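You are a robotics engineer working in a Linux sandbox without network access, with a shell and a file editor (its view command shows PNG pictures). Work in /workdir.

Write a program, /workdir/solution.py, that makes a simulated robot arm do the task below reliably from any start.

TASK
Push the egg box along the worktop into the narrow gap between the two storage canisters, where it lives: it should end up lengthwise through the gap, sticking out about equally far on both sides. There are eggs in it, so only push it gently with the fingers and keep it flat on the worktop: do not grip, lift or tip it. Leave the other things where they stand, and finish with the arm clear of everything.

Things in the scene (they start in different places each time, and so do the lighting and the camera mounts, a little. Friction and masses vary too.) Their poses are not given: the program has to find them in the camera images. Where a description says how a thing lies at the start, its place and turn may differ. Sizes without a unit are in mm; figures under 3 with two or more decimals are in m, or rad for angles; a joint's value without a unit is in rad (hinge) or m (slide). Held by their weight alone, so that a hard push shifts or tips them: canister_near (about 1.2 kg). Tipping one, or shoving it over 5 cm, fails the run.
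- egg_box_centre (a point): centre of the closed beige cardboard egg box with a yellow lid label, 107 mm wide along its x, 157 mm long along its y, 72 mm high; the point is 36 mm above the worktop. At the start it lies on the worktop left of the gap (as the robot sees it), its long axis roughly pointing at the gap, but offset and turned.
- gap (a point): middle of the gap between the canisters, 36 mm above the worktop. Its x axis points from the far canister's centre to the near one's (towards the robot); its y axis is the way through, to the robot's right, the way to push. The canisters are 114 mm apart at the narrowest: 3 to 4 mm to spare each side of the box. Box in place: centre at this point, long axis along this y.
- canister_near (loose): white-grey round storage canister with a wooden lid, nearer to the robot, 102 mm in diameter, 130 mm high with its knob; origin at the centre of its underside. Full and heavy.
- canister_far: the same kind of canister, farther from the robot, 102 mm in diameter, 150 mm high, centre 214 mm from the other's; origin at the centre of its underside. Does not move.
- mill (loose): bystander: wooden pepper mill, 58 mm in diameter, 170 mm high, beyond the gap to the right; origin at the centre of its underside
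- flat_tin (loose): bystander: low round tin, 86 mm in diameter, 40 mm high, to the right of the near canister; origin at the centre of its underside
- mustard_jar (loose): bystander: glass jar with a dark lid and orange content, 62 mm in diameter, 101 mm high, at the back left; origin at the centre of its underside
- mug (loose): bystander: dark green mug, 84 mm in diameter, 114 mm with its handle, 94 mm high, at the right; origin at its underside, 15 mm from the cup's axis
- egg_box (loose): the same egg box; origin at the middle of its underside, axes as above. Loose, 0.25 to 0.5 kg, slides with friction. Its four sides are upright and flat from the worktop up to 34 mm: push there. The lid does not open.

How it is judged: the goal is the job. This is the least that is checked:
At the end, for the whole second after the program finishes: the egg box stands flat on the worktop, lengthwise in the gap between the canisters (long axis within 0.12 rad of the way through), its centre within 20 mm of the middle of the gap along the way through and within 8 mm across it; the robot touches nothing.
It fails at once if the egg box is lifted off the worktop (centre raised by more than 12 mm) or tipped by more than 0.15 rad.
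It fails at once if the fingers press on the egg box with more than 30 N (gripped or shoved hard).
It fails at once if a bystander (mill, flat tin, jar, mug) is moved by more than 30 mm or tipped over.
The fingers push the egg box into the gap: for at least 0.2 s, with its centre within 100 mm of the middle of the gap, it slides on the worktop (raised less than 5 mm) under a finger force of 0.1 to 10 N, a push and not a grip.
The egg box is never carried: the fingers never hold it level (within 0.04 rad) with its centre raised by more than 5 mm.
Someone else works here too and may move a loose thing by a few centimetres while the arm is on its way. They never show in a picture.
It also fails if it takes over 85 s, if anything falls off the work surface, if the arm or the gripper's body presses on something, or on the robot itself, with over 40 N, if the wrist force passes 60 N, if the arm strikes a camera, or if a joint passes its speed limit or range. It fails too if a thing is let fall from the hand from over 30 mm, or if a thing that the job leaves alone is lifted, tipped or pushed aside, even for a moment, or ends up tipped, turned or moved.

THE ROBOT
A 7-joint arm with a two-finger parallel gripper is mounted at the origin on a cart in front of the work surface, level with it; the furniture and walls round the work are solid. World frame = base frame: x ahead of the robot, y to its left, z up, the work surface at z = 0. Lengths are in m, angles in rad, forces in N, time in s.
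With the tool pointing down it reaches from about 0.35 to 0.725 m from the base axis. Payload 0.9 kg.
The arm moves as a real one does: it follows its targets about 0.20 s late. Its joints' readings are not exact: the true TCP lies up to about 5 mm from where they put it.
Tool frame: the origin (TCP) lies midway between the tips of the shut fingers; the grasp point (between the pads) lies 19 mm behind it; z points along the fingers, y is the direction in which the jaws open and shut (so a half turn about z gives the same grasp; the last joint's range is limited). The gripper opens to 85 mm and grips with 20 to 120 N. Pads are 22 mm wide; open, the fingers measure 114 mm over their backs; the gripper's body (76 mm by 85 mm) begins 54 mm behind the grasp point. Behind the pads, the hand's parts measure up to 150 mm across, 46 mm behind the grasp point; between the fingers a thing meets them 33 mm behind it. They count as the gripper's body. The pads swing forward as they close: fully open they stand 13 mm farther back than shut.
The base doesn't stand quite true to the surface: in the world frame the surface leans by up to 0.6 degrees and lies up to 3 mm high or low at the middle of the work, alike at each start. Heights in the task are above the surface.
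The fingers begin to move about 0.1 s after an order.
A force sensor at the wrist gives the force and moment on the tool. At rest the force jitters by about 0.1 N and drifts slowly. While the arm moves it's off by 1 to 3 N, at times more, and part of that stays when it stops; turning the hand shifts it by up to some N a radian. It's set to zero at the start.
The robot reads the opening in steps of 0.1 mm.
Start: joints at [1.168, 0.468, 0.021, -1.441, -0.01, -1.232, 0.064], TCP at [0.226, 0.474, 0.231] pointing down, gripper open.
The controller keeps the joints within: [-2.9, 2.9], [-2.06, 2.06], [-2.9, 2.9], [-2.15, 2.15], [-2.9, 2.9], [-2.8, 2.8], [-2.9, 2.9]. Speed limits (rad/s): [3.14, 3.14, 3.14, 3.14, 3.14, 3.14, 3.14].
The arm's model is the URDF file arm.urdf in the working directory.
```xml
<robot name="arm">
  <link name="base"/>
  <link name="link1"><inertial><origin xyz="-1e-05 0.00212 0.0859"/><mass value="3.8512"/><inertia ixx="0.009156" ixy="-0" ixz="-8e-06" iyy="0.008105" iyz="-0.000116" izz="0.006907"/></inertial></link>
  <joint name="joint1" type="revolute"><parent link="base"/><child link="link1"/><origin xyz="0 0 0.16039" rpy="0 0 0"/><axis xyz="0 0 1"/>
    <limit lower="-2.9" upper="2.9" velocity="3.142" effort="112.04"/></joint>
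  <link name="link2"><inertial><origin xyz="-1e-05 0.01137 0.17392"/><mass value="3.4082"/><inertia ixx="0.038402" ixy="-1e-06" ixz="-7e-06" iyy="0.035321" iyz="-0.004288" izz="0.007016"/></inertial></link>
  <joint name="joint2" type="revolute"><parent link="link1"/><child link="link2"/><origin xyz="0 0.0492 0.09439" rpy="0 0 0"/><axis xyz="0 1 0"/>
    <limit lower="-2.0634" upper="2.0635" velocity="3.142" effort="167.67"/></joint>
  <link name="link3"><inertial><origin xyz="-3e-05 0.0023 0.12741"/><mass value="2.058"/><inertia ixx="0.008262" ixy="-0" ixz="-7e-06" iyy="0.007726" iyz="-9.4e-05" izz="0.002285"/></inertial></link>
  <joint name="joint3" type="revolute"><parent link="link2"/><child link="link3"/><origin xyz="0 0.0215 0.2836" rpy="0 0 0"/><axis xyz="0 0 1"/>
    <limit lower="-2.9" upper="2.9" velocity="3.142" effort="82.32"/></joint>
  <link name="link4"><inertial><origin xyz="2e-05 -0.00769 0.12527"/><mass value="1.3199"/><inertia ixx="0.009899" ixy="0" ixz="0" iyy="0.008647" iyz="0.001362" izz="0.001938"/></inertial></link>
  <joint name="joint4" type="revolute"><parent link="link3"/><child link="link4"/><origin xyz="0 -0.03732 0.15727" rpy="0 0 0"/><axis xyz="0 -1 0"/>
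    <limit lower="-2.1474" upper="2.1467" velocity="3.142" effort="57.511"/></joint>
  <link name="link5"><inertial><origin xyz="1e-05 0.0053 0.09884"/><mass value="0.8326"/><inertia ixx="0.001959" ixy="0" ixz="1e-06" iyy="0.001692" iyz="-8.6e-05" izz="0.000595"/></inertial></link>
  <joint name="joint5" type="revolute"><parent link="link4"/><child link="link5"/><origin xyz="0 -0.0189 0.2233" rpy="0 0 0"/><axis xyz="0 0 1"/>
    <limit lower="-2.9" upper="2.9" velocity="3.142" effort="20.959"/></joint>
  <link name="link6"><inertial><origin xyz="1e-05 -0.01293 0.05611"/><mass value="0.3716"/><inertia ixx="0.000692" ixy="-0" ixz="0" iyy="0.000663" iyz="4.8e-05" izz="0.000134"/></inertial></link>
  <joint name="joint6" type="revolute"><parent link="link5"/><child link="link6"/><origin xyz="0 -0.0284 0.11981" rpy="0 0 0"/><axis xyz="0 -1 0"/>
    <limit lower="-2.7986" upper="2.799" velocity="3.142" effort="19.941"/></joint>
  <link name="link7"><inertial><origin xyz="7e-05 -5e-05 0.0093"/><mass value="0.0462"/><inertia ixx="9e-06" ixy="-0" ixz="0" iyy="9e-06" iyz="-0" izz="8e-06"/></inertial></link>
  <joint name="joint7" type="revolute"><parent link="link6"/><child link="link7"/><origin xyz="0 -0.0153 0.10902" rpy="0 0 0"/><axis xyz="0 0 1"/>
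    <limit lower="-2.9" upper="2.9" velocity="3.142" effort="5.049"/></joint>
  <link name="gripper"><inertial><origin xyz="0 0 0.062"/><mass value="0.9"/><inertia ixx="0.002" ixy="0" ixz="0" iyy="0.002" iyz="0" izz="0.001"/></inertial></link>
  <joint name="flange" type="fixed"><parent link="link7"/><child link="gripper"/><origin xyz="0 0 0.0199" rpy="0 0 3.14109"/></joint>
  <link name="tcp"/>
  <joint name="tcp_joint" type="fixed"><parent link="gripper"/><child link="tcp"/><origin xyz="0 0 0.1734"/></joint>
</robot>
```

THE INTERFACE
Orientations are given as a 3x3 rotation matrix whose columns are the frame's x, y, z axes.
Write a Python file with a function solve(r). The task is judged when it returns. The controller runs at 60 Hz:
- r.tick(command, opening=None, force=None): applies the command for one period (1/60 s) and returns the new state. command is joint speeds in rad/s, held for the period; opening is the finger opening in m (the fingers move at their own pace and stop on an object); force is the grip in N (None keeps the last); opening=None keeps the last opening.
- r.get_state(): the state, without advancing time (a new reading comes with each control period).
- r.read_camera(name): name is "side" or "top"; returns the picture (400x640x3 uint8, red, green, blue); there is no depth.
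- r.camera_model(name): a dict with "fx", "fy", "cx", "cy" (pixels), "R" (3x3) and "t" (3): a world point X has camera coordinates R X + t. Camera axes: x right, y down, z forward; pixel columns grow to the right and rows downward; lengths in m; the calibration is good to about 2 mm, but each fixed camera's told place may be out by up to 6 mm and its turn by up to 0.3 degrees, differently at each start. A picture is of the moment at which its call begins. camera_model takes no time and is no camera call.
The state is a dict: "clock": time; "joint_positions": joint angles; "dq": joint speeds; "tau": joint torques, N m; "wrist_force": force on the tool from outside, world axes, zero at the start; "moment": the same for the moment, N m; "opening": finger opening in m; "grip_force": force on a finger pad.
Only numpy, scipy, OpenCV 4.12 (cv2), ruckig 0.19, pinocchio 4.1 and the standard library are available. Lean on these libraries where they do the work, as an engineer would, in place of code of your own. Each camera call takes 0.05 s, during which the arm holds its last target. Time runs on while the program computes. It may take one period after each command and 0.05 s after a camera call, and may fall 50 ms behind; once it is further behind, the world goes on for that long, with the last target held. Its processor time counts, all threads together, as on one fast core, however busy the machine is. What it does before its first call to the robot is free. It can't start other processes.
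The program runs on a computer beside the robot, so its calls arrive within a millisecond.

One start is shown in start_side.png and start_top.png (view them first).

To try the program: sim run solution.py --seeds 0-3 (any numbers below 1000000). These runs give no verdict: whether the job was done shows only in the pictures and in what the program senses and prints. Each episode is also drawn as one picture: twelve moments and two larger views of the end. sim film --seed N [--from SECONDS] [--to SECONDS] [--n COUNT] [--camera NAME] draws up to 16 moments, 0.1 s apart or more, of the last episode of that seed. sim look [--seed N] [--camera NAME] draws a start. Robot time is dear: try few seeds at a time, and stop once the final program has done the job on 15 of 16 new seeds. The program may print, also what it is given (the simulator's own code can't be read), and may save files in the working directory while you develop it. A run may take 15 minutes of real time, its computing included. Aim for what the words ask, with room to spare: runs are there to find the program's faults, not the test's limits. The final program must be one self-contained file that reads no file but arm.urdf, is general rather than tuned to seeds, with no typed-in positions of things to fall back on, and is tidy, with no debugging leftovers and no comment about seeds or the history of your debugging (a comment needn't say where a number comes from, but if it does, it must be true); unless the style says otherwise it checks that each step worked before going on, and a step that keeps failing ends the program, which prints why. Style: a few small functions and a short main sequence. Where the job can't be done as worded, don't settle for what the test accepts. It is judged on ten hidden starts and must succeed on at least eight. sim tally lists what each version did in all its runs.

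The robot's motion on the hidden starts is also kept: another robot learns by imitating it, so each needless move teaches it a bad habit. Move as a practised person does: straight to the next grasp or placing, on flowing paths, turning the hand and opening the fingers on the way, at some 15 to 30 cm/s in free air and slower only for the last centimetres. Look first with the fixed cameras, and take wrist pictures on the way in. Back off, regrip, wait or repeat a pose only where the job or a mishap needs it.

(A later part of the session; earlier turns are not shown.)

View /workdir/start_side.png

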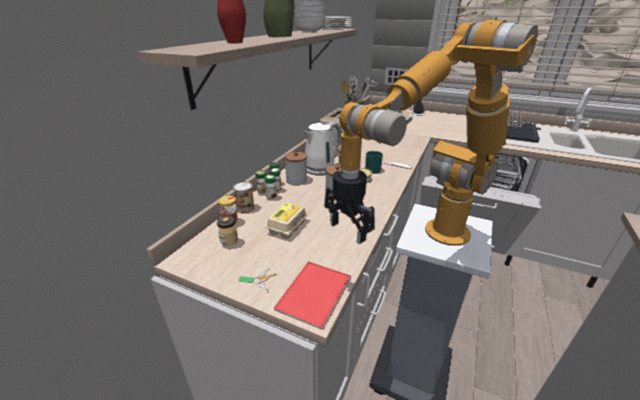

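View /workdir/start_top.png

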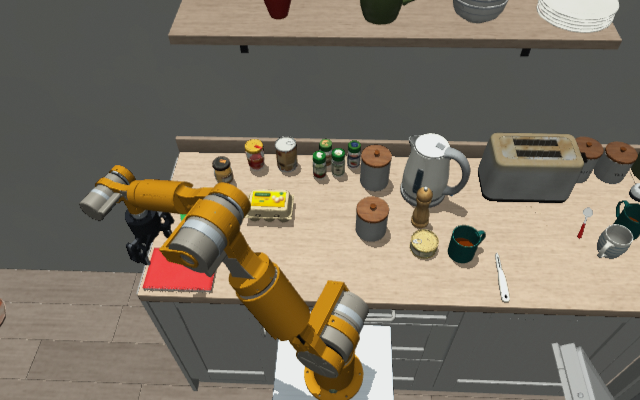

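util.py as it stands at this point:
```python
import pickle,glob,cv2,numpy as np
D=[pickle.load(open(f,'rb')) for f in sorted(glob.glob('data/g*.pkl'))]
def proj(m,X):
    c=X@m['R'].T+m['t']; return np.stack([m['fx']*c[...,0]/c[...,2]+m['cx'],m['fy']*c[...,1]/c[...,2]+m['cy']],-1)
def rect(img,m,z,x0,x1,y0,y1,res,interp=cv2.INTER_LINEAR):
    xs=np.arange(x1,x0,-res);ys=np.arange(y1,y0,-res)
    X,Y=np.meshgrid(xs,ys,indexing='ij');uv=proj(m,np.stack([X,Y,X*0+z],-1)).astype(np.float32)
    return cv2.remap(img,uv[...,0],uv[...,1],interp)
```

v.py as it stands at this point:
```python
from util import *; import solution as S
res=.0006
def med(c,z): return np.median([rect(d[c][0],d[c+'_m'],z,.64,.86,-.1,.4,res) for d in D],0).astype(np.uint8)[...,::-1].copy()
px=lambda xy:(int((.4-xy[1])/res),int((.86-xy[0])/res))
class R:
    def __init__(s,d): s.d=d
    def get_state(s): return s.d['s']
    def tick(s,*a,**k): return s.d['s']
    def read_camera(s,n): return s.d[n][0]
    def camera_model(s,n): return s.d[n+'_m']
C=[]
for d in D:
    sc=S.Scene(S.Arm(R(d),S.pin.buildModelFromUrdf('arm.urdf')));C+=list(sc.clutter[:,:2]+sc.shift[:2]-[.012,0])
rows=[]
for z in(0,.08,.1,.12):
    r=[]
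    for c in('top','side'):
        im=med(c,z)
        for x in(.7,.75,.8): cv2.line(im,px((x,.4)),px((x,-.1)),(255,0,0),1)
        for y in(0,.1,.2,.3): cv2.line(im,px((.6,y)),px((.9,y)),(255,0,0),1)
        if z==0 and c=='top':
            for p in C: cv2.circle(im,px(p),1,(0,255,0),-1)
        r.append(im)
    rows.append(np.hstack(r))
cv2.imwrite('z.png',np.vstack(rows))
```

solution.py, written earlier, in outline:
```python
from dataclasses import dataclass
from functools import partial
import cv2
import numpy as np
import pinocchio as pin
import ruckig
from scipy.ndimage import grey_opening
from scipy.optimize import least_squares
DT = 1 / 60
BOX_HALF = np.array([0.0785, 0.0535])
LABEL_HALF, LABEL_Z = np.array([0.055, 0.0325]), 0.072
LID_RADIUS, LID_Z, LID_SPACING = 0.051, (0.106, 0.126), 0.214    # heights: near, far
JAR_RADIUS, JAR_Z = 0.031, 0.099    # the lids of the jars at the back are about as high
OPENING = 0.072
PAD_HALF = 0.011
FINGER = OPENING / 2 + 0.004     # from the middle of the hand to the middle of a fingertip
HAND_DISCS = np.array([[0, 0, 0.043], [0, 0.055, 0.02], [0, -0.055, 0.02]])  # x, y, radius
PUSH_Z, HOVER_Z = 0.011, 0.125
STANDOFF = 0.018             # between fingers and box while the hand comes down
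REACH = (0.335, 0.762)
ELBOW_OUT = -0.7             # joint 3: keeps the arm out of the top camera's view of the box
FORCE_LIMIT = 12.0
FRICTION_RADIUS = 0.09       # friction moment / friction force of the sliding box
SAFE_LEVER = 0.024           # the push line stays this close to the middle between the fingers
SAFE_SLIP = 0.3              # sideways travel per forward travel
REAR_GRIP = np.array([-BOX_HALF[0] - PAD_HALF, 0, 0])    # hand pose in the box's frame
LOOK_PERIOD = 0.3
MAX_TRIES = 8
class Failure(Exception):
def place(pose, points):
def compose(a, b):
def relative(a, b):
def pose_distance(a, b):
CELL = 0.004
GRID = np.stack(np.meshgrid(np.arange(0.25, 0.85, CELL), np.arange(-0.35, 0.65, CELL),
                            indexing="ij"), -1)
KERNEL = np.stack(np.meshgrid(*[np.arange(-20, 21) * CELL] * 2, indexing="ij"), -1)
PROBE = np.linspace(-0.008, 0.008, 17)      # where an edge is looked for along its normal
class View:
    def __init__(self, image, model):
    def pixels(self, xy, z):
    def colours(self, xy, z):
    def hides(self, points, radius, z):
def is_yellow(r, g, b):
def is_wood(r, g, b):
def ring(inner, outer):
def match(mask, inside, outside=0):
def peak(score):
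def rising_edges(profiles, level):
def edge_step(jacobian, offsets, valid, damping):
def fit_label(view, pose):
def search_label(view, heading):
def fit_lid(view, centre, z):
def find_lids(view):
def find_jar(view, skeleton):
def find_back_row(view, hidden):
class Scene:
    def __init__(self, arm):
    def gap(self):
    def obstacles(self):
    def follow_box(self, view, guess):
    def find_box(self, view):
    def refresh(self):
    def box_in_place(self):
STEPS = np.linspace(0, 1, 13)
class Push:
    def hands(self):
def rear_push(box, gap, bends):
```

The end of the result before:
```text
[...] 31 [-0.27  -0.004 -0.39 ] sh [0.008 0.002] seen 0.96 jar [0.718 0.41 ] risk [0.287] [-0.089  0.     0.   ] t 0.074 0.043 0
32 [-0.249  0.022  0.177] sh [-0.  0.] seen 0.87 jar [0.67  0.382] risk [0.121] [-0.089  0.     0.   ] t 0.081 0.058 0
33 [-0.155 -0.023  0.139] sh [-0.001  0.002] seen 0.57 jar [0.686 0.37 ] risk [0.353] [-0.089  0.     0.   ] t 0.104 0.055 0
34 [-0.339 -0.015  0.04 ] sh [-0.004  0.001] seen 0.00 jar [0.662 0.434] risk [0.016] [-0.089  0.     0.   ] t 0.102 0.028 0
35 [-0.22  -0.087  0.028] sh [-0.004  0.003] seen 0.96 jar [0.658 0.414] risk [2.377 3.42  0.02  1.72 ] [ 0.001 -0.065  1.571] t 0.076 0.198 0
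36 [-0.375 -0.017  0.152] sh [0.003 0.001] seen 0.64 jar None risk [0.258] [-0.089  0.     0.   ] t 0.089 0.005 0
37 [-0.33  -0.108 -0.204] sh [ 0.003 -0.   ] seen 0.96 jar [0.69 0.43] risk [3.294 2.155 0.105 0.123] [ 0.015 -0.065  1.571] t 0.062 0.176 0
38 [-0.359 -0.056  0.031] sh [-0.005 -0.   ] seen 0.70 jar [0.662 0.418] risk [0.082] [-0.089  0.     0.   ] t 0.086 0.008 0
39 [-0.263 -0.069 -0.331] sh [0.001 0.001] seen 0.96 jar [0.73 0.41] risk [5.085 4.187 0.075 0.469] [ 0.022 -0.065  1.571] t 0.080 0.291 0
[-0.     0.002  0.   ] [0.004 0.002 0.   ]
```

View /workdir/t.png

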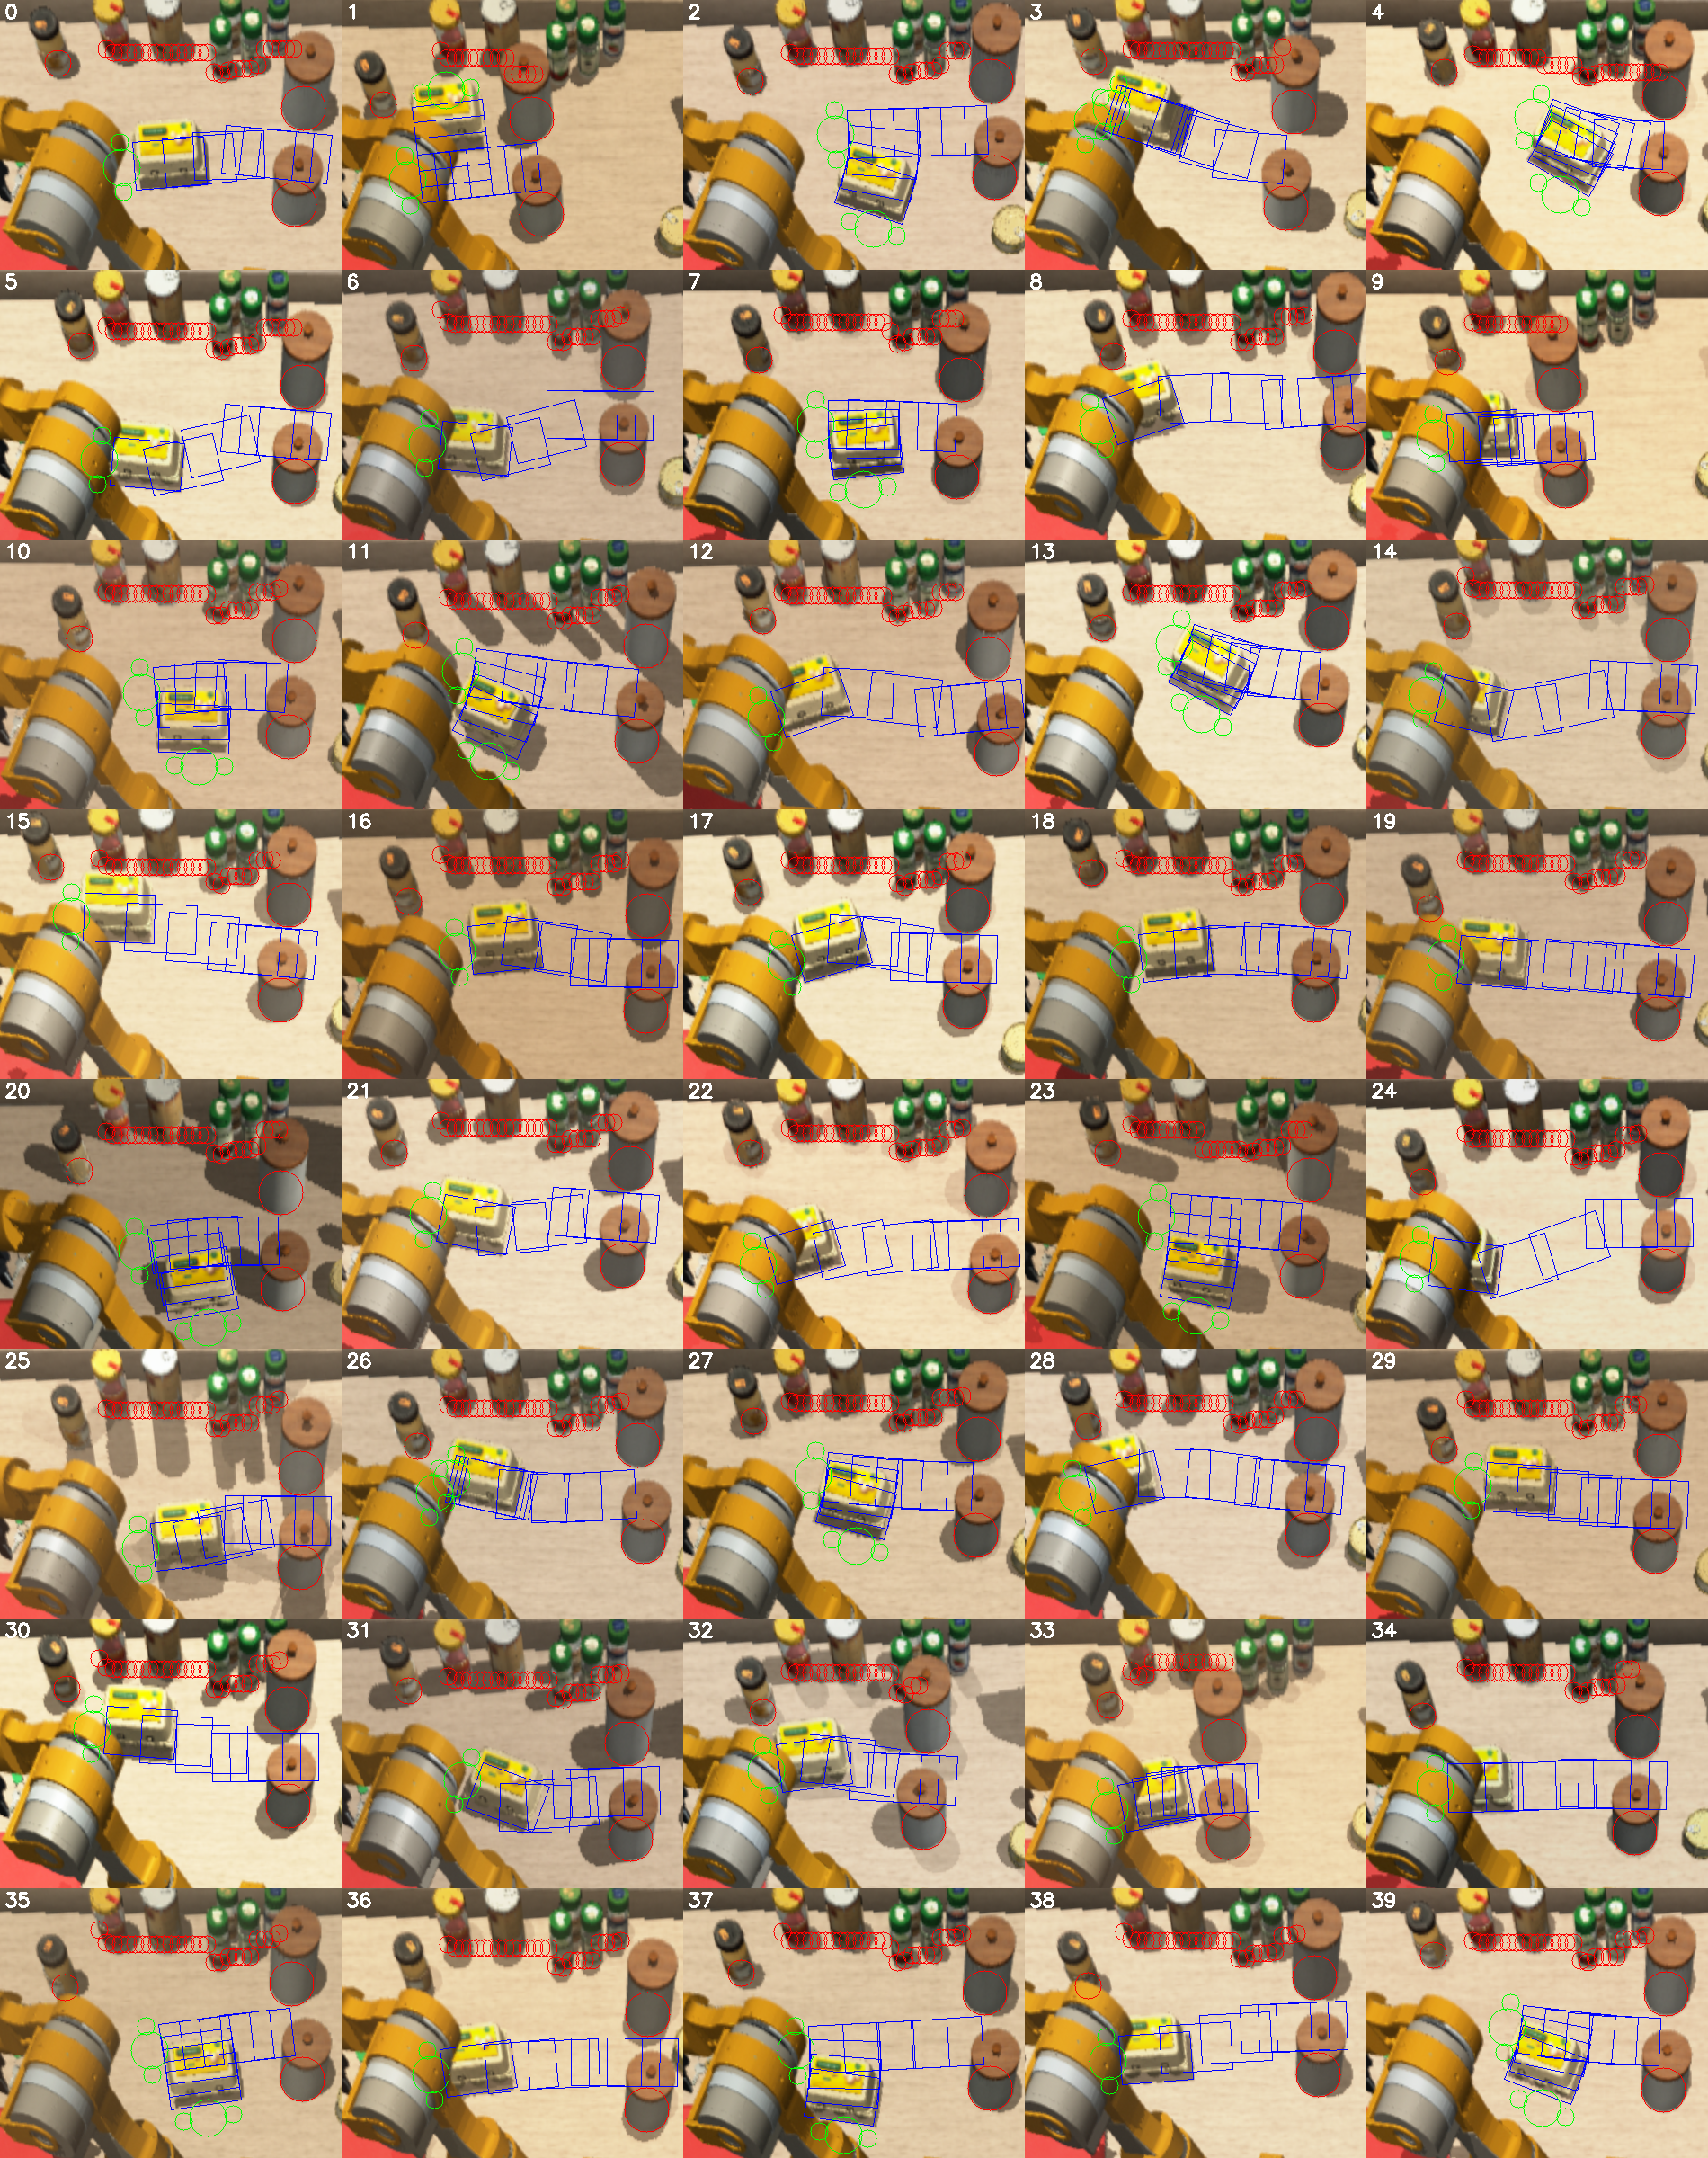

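```bash
cd /workdir; cat > v.py <<'E'
from util import *; from solution import *
for n,d in enumerate(D):
    view=View(d['top'][0],d['top_m'])
    r, g, b = view.colours(GRID, JAR_Z)
    dark = (g < 0.68 * np.median(g)) & (r < (np.median(r / g) + 0.06) * g) & (r > 0.9 * g) & (b > 0.7 * g)
    lid = match(dark, ring(0.017, JAR_RADIUS), 0.5 * ring(JAR_RADIUS + 0.004, JAR_RADIUS + 0.012))
    sticker = match((r > 1.15 * g) & (b < 0.65 * g) & (r > np.median(g)), ring(0, 0.017))
    s2=match((r > 1.12 * g) & (b < 0.7 * g) & (r > .85*np.median(g)), ring(0, 0.017))
    mg=np.median(g)
    r, g, b = view.colours(GRID, 0.04)
    content = match((b < 0.72 * g) & (b > 0.3 * g) & (r > 1.08 * g) & (r < 1.5 * g), ring(0, 0.012))
    roi=(GRID[...,0]>.63)&(GRID[...,0]<.76)&(GRID[...,1]>.34)&(GRID[...,1]<.48)
    ij=np.unravel_index((lid*roi*(s2>0)).argmax(),lid.shape)
    far=np.linalg.norm(GRID-GRID[ij],axis=-1)>.03
    o=lid*far*(s2>.03)*(content>.25)*(GRID[...,0]>.55)
    print(n,GRID[ij].round(3),'%.2f st %.2f %.2f c %.2f other %.2f'%(lid[ij],sticker[ij],s2[ij],content[ij],o.max()),peak(o)[1].round(2),mg)
E
python v.py
```

```text
0 [0.738 0.43 ] 0.69 st 0.31 0.33 c 1.00 other 0.29 [ 0.72 -0.09] 148.0
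1 [0.754 0.37 ] 0.75 st -0.00 0.00 c -0.00 other 0.70 [0.65 0.47] 130.0
2 [0.758 0.478] 0.70 st 0.00 0.00 c -0.00 other 0.69 [0.7  0.41] 145.0
3 [0.742 0.406] 0.81 st 0.31 0.34 c 1.00 other 0.35 [0.82 0.31] 153.0
4 [0.718 0.386] 0.60 st 0.28 0.36 c 1.00 other 0.36 [ 0.58 -0.23] 154.0
5 [0.71  0.378] 0.73 st 0.34 0.36 c 1.00 other 0.28 [0.8 0.3] 148.0
6 [0.758 0.366] 0.73 st -0.00 0.00 c 0.00 other 0.69 [0.68 0.4 ] 123.0
7 [0.678 0.39 ] 0.74 st 0.30 0.31 c 1.00 other 0.37 [0.82 0.31] 145.0
8 [0.686 0.362] 0.59 st 0.28 0.38 c 1.00 other 0.36 [0.82 0.3 ] 140.0
9 [0.674 0.378] 0.64 st 0.31 0.38 c 1.00 other 0.35 [0.81 0.29] 153.0
10 [0.658 0.382] 0.70 st 0.30 0.38 c 1.00 other 0.29 [ 0.72 -0.13] 141.0
11 [0.666 0.394] 0.61 st 0.31 0.41 c 1.00 other 0.11 [0.63 0.41] 112.0
12 [0.698 0.382] 0.71 st 0.34 0.38 c 1.00 other 0.19 [0.71 0.41] 142.0
13 [0.682 0.386] 0.60 st 0.26 0.36 c 1.00 other 0.41 [0.82 0.3 ] 159.0
14 [0.686 0.358] 0.82 st 0.31 0.41 c 1.00 other 0.37 [ 0.75 -0.1 ] 147.0
15 [0.75  0.446] 0.64 st 0.31 0.38 c 1.00 other 0.31 [0.81 0.31] 152.0
16 [0.746 0.478] 0.60 st -0.00 0.00 c -0.00 other 0.58 [0.67 0.41] 113.0
17 [0.694 0.414] 0.55 st 0.31 0.38 c 1.00 other 0.30 [0.81 0.29] 145.0
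18 [0.75  0.442] 0.69 st -0.00 0.00 c 0.52 other 0.68 [0.74 0.41] 137.0
19 [0.658 0.418] 0.76 st 0.28 0.38 c 1.00 other 0.28 [0.63 0.43] 137.0
20 [0.674 0.382] 0.75 st 0.26 0.34 c 1.00 other 0.37 [0.6  0.39] 110.0
21 [0.714 0.442] 0.57 st 0.26 0.34 c 1.00 other 0.39 [ 0.77 -0.11] 152.0
22 [0.714 0.41 ] 0.69 st 0.26 0.33 c 1.00 other 0.39 [0.82 0.29] 160.0
23 [0.714 0.374] 0.60 st 0.38 0.43 c 1.00 other 0.23 [ 0.72 -0.12] 104.0
24 [0.65  0.434] 0.50 st 0.28 0.33 c 1.00 other 0.31 [0.81 0.32] 141.0
25 [0.714 0.458] 0.32 st 0.00 0.00 c 0.00 other 0.17 [0.67 0.38] 130.0
26 [0.662 0.39 ] 0.73 st 0.33 0.36 c 1.00 other 0.46 [ 0.74 -0.14] 140.0
27 [0.758 0.462] 0.69 st 0.00 0.00 c -0.00 other 0.69 [0.72 0.4 ] 129.0
28 [0.758 0.478] 0.72 st 0.00 0.00 c 0.00 other 0.56 [0.71 0.42] 132.0
29 [0.654 0.386] 0.77 st 0.30 0.34 c 1.00 other 0.40 [ 0.72 -0.09] 134.5
30 [0.722 0.41 ] 0.57 st 0.33 0.39 c 1.00 other 0.33 [0.82 0.33] 149.0
31 [0.718 0.41 ] 0.71 st 0.28 0.34 c 1.00 other 0.27 [0.69 0.42] 111.0
32 [0.67  0.382] 0.71 st 0.28 0.39 c 0.96 other 0.23 [0.75 0.16] 135.0
33 [0.686 0.37 ] 0.45 st 0.33 0.46 c 1.00 other 0.29 [0.81 0.28] 144.0
34 [0.662 0.434] 0.74 st 0.28 0.33 c 0.96 other 0.40 [0.82 0.32] 138.0
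35 [0.658 0.414] 0.72 st 0.25 0.31 c 1.00 other 0.34 [ 0.73 -0.14] 141.0
36 [0.658 0.378] 0.44 st 0.34 0.41 c 1.00 other 0.23 [0.63 0.4 ] 132.0
37 [0.69 0.43] 0.75 st 0.31 0.36 c 1.00 other 0.35 [0.82 0.31] 137.0
38 [0.662 0.418] 0.67 st 0.28 0.36 c 1.00 other 0.37 [ 0.56 -0.32] 149.0
39 [0.73 0.41] 0.84 st 0.33 0.36 c 1.00 other 0.31 [0.71 0.38] 154.0
```

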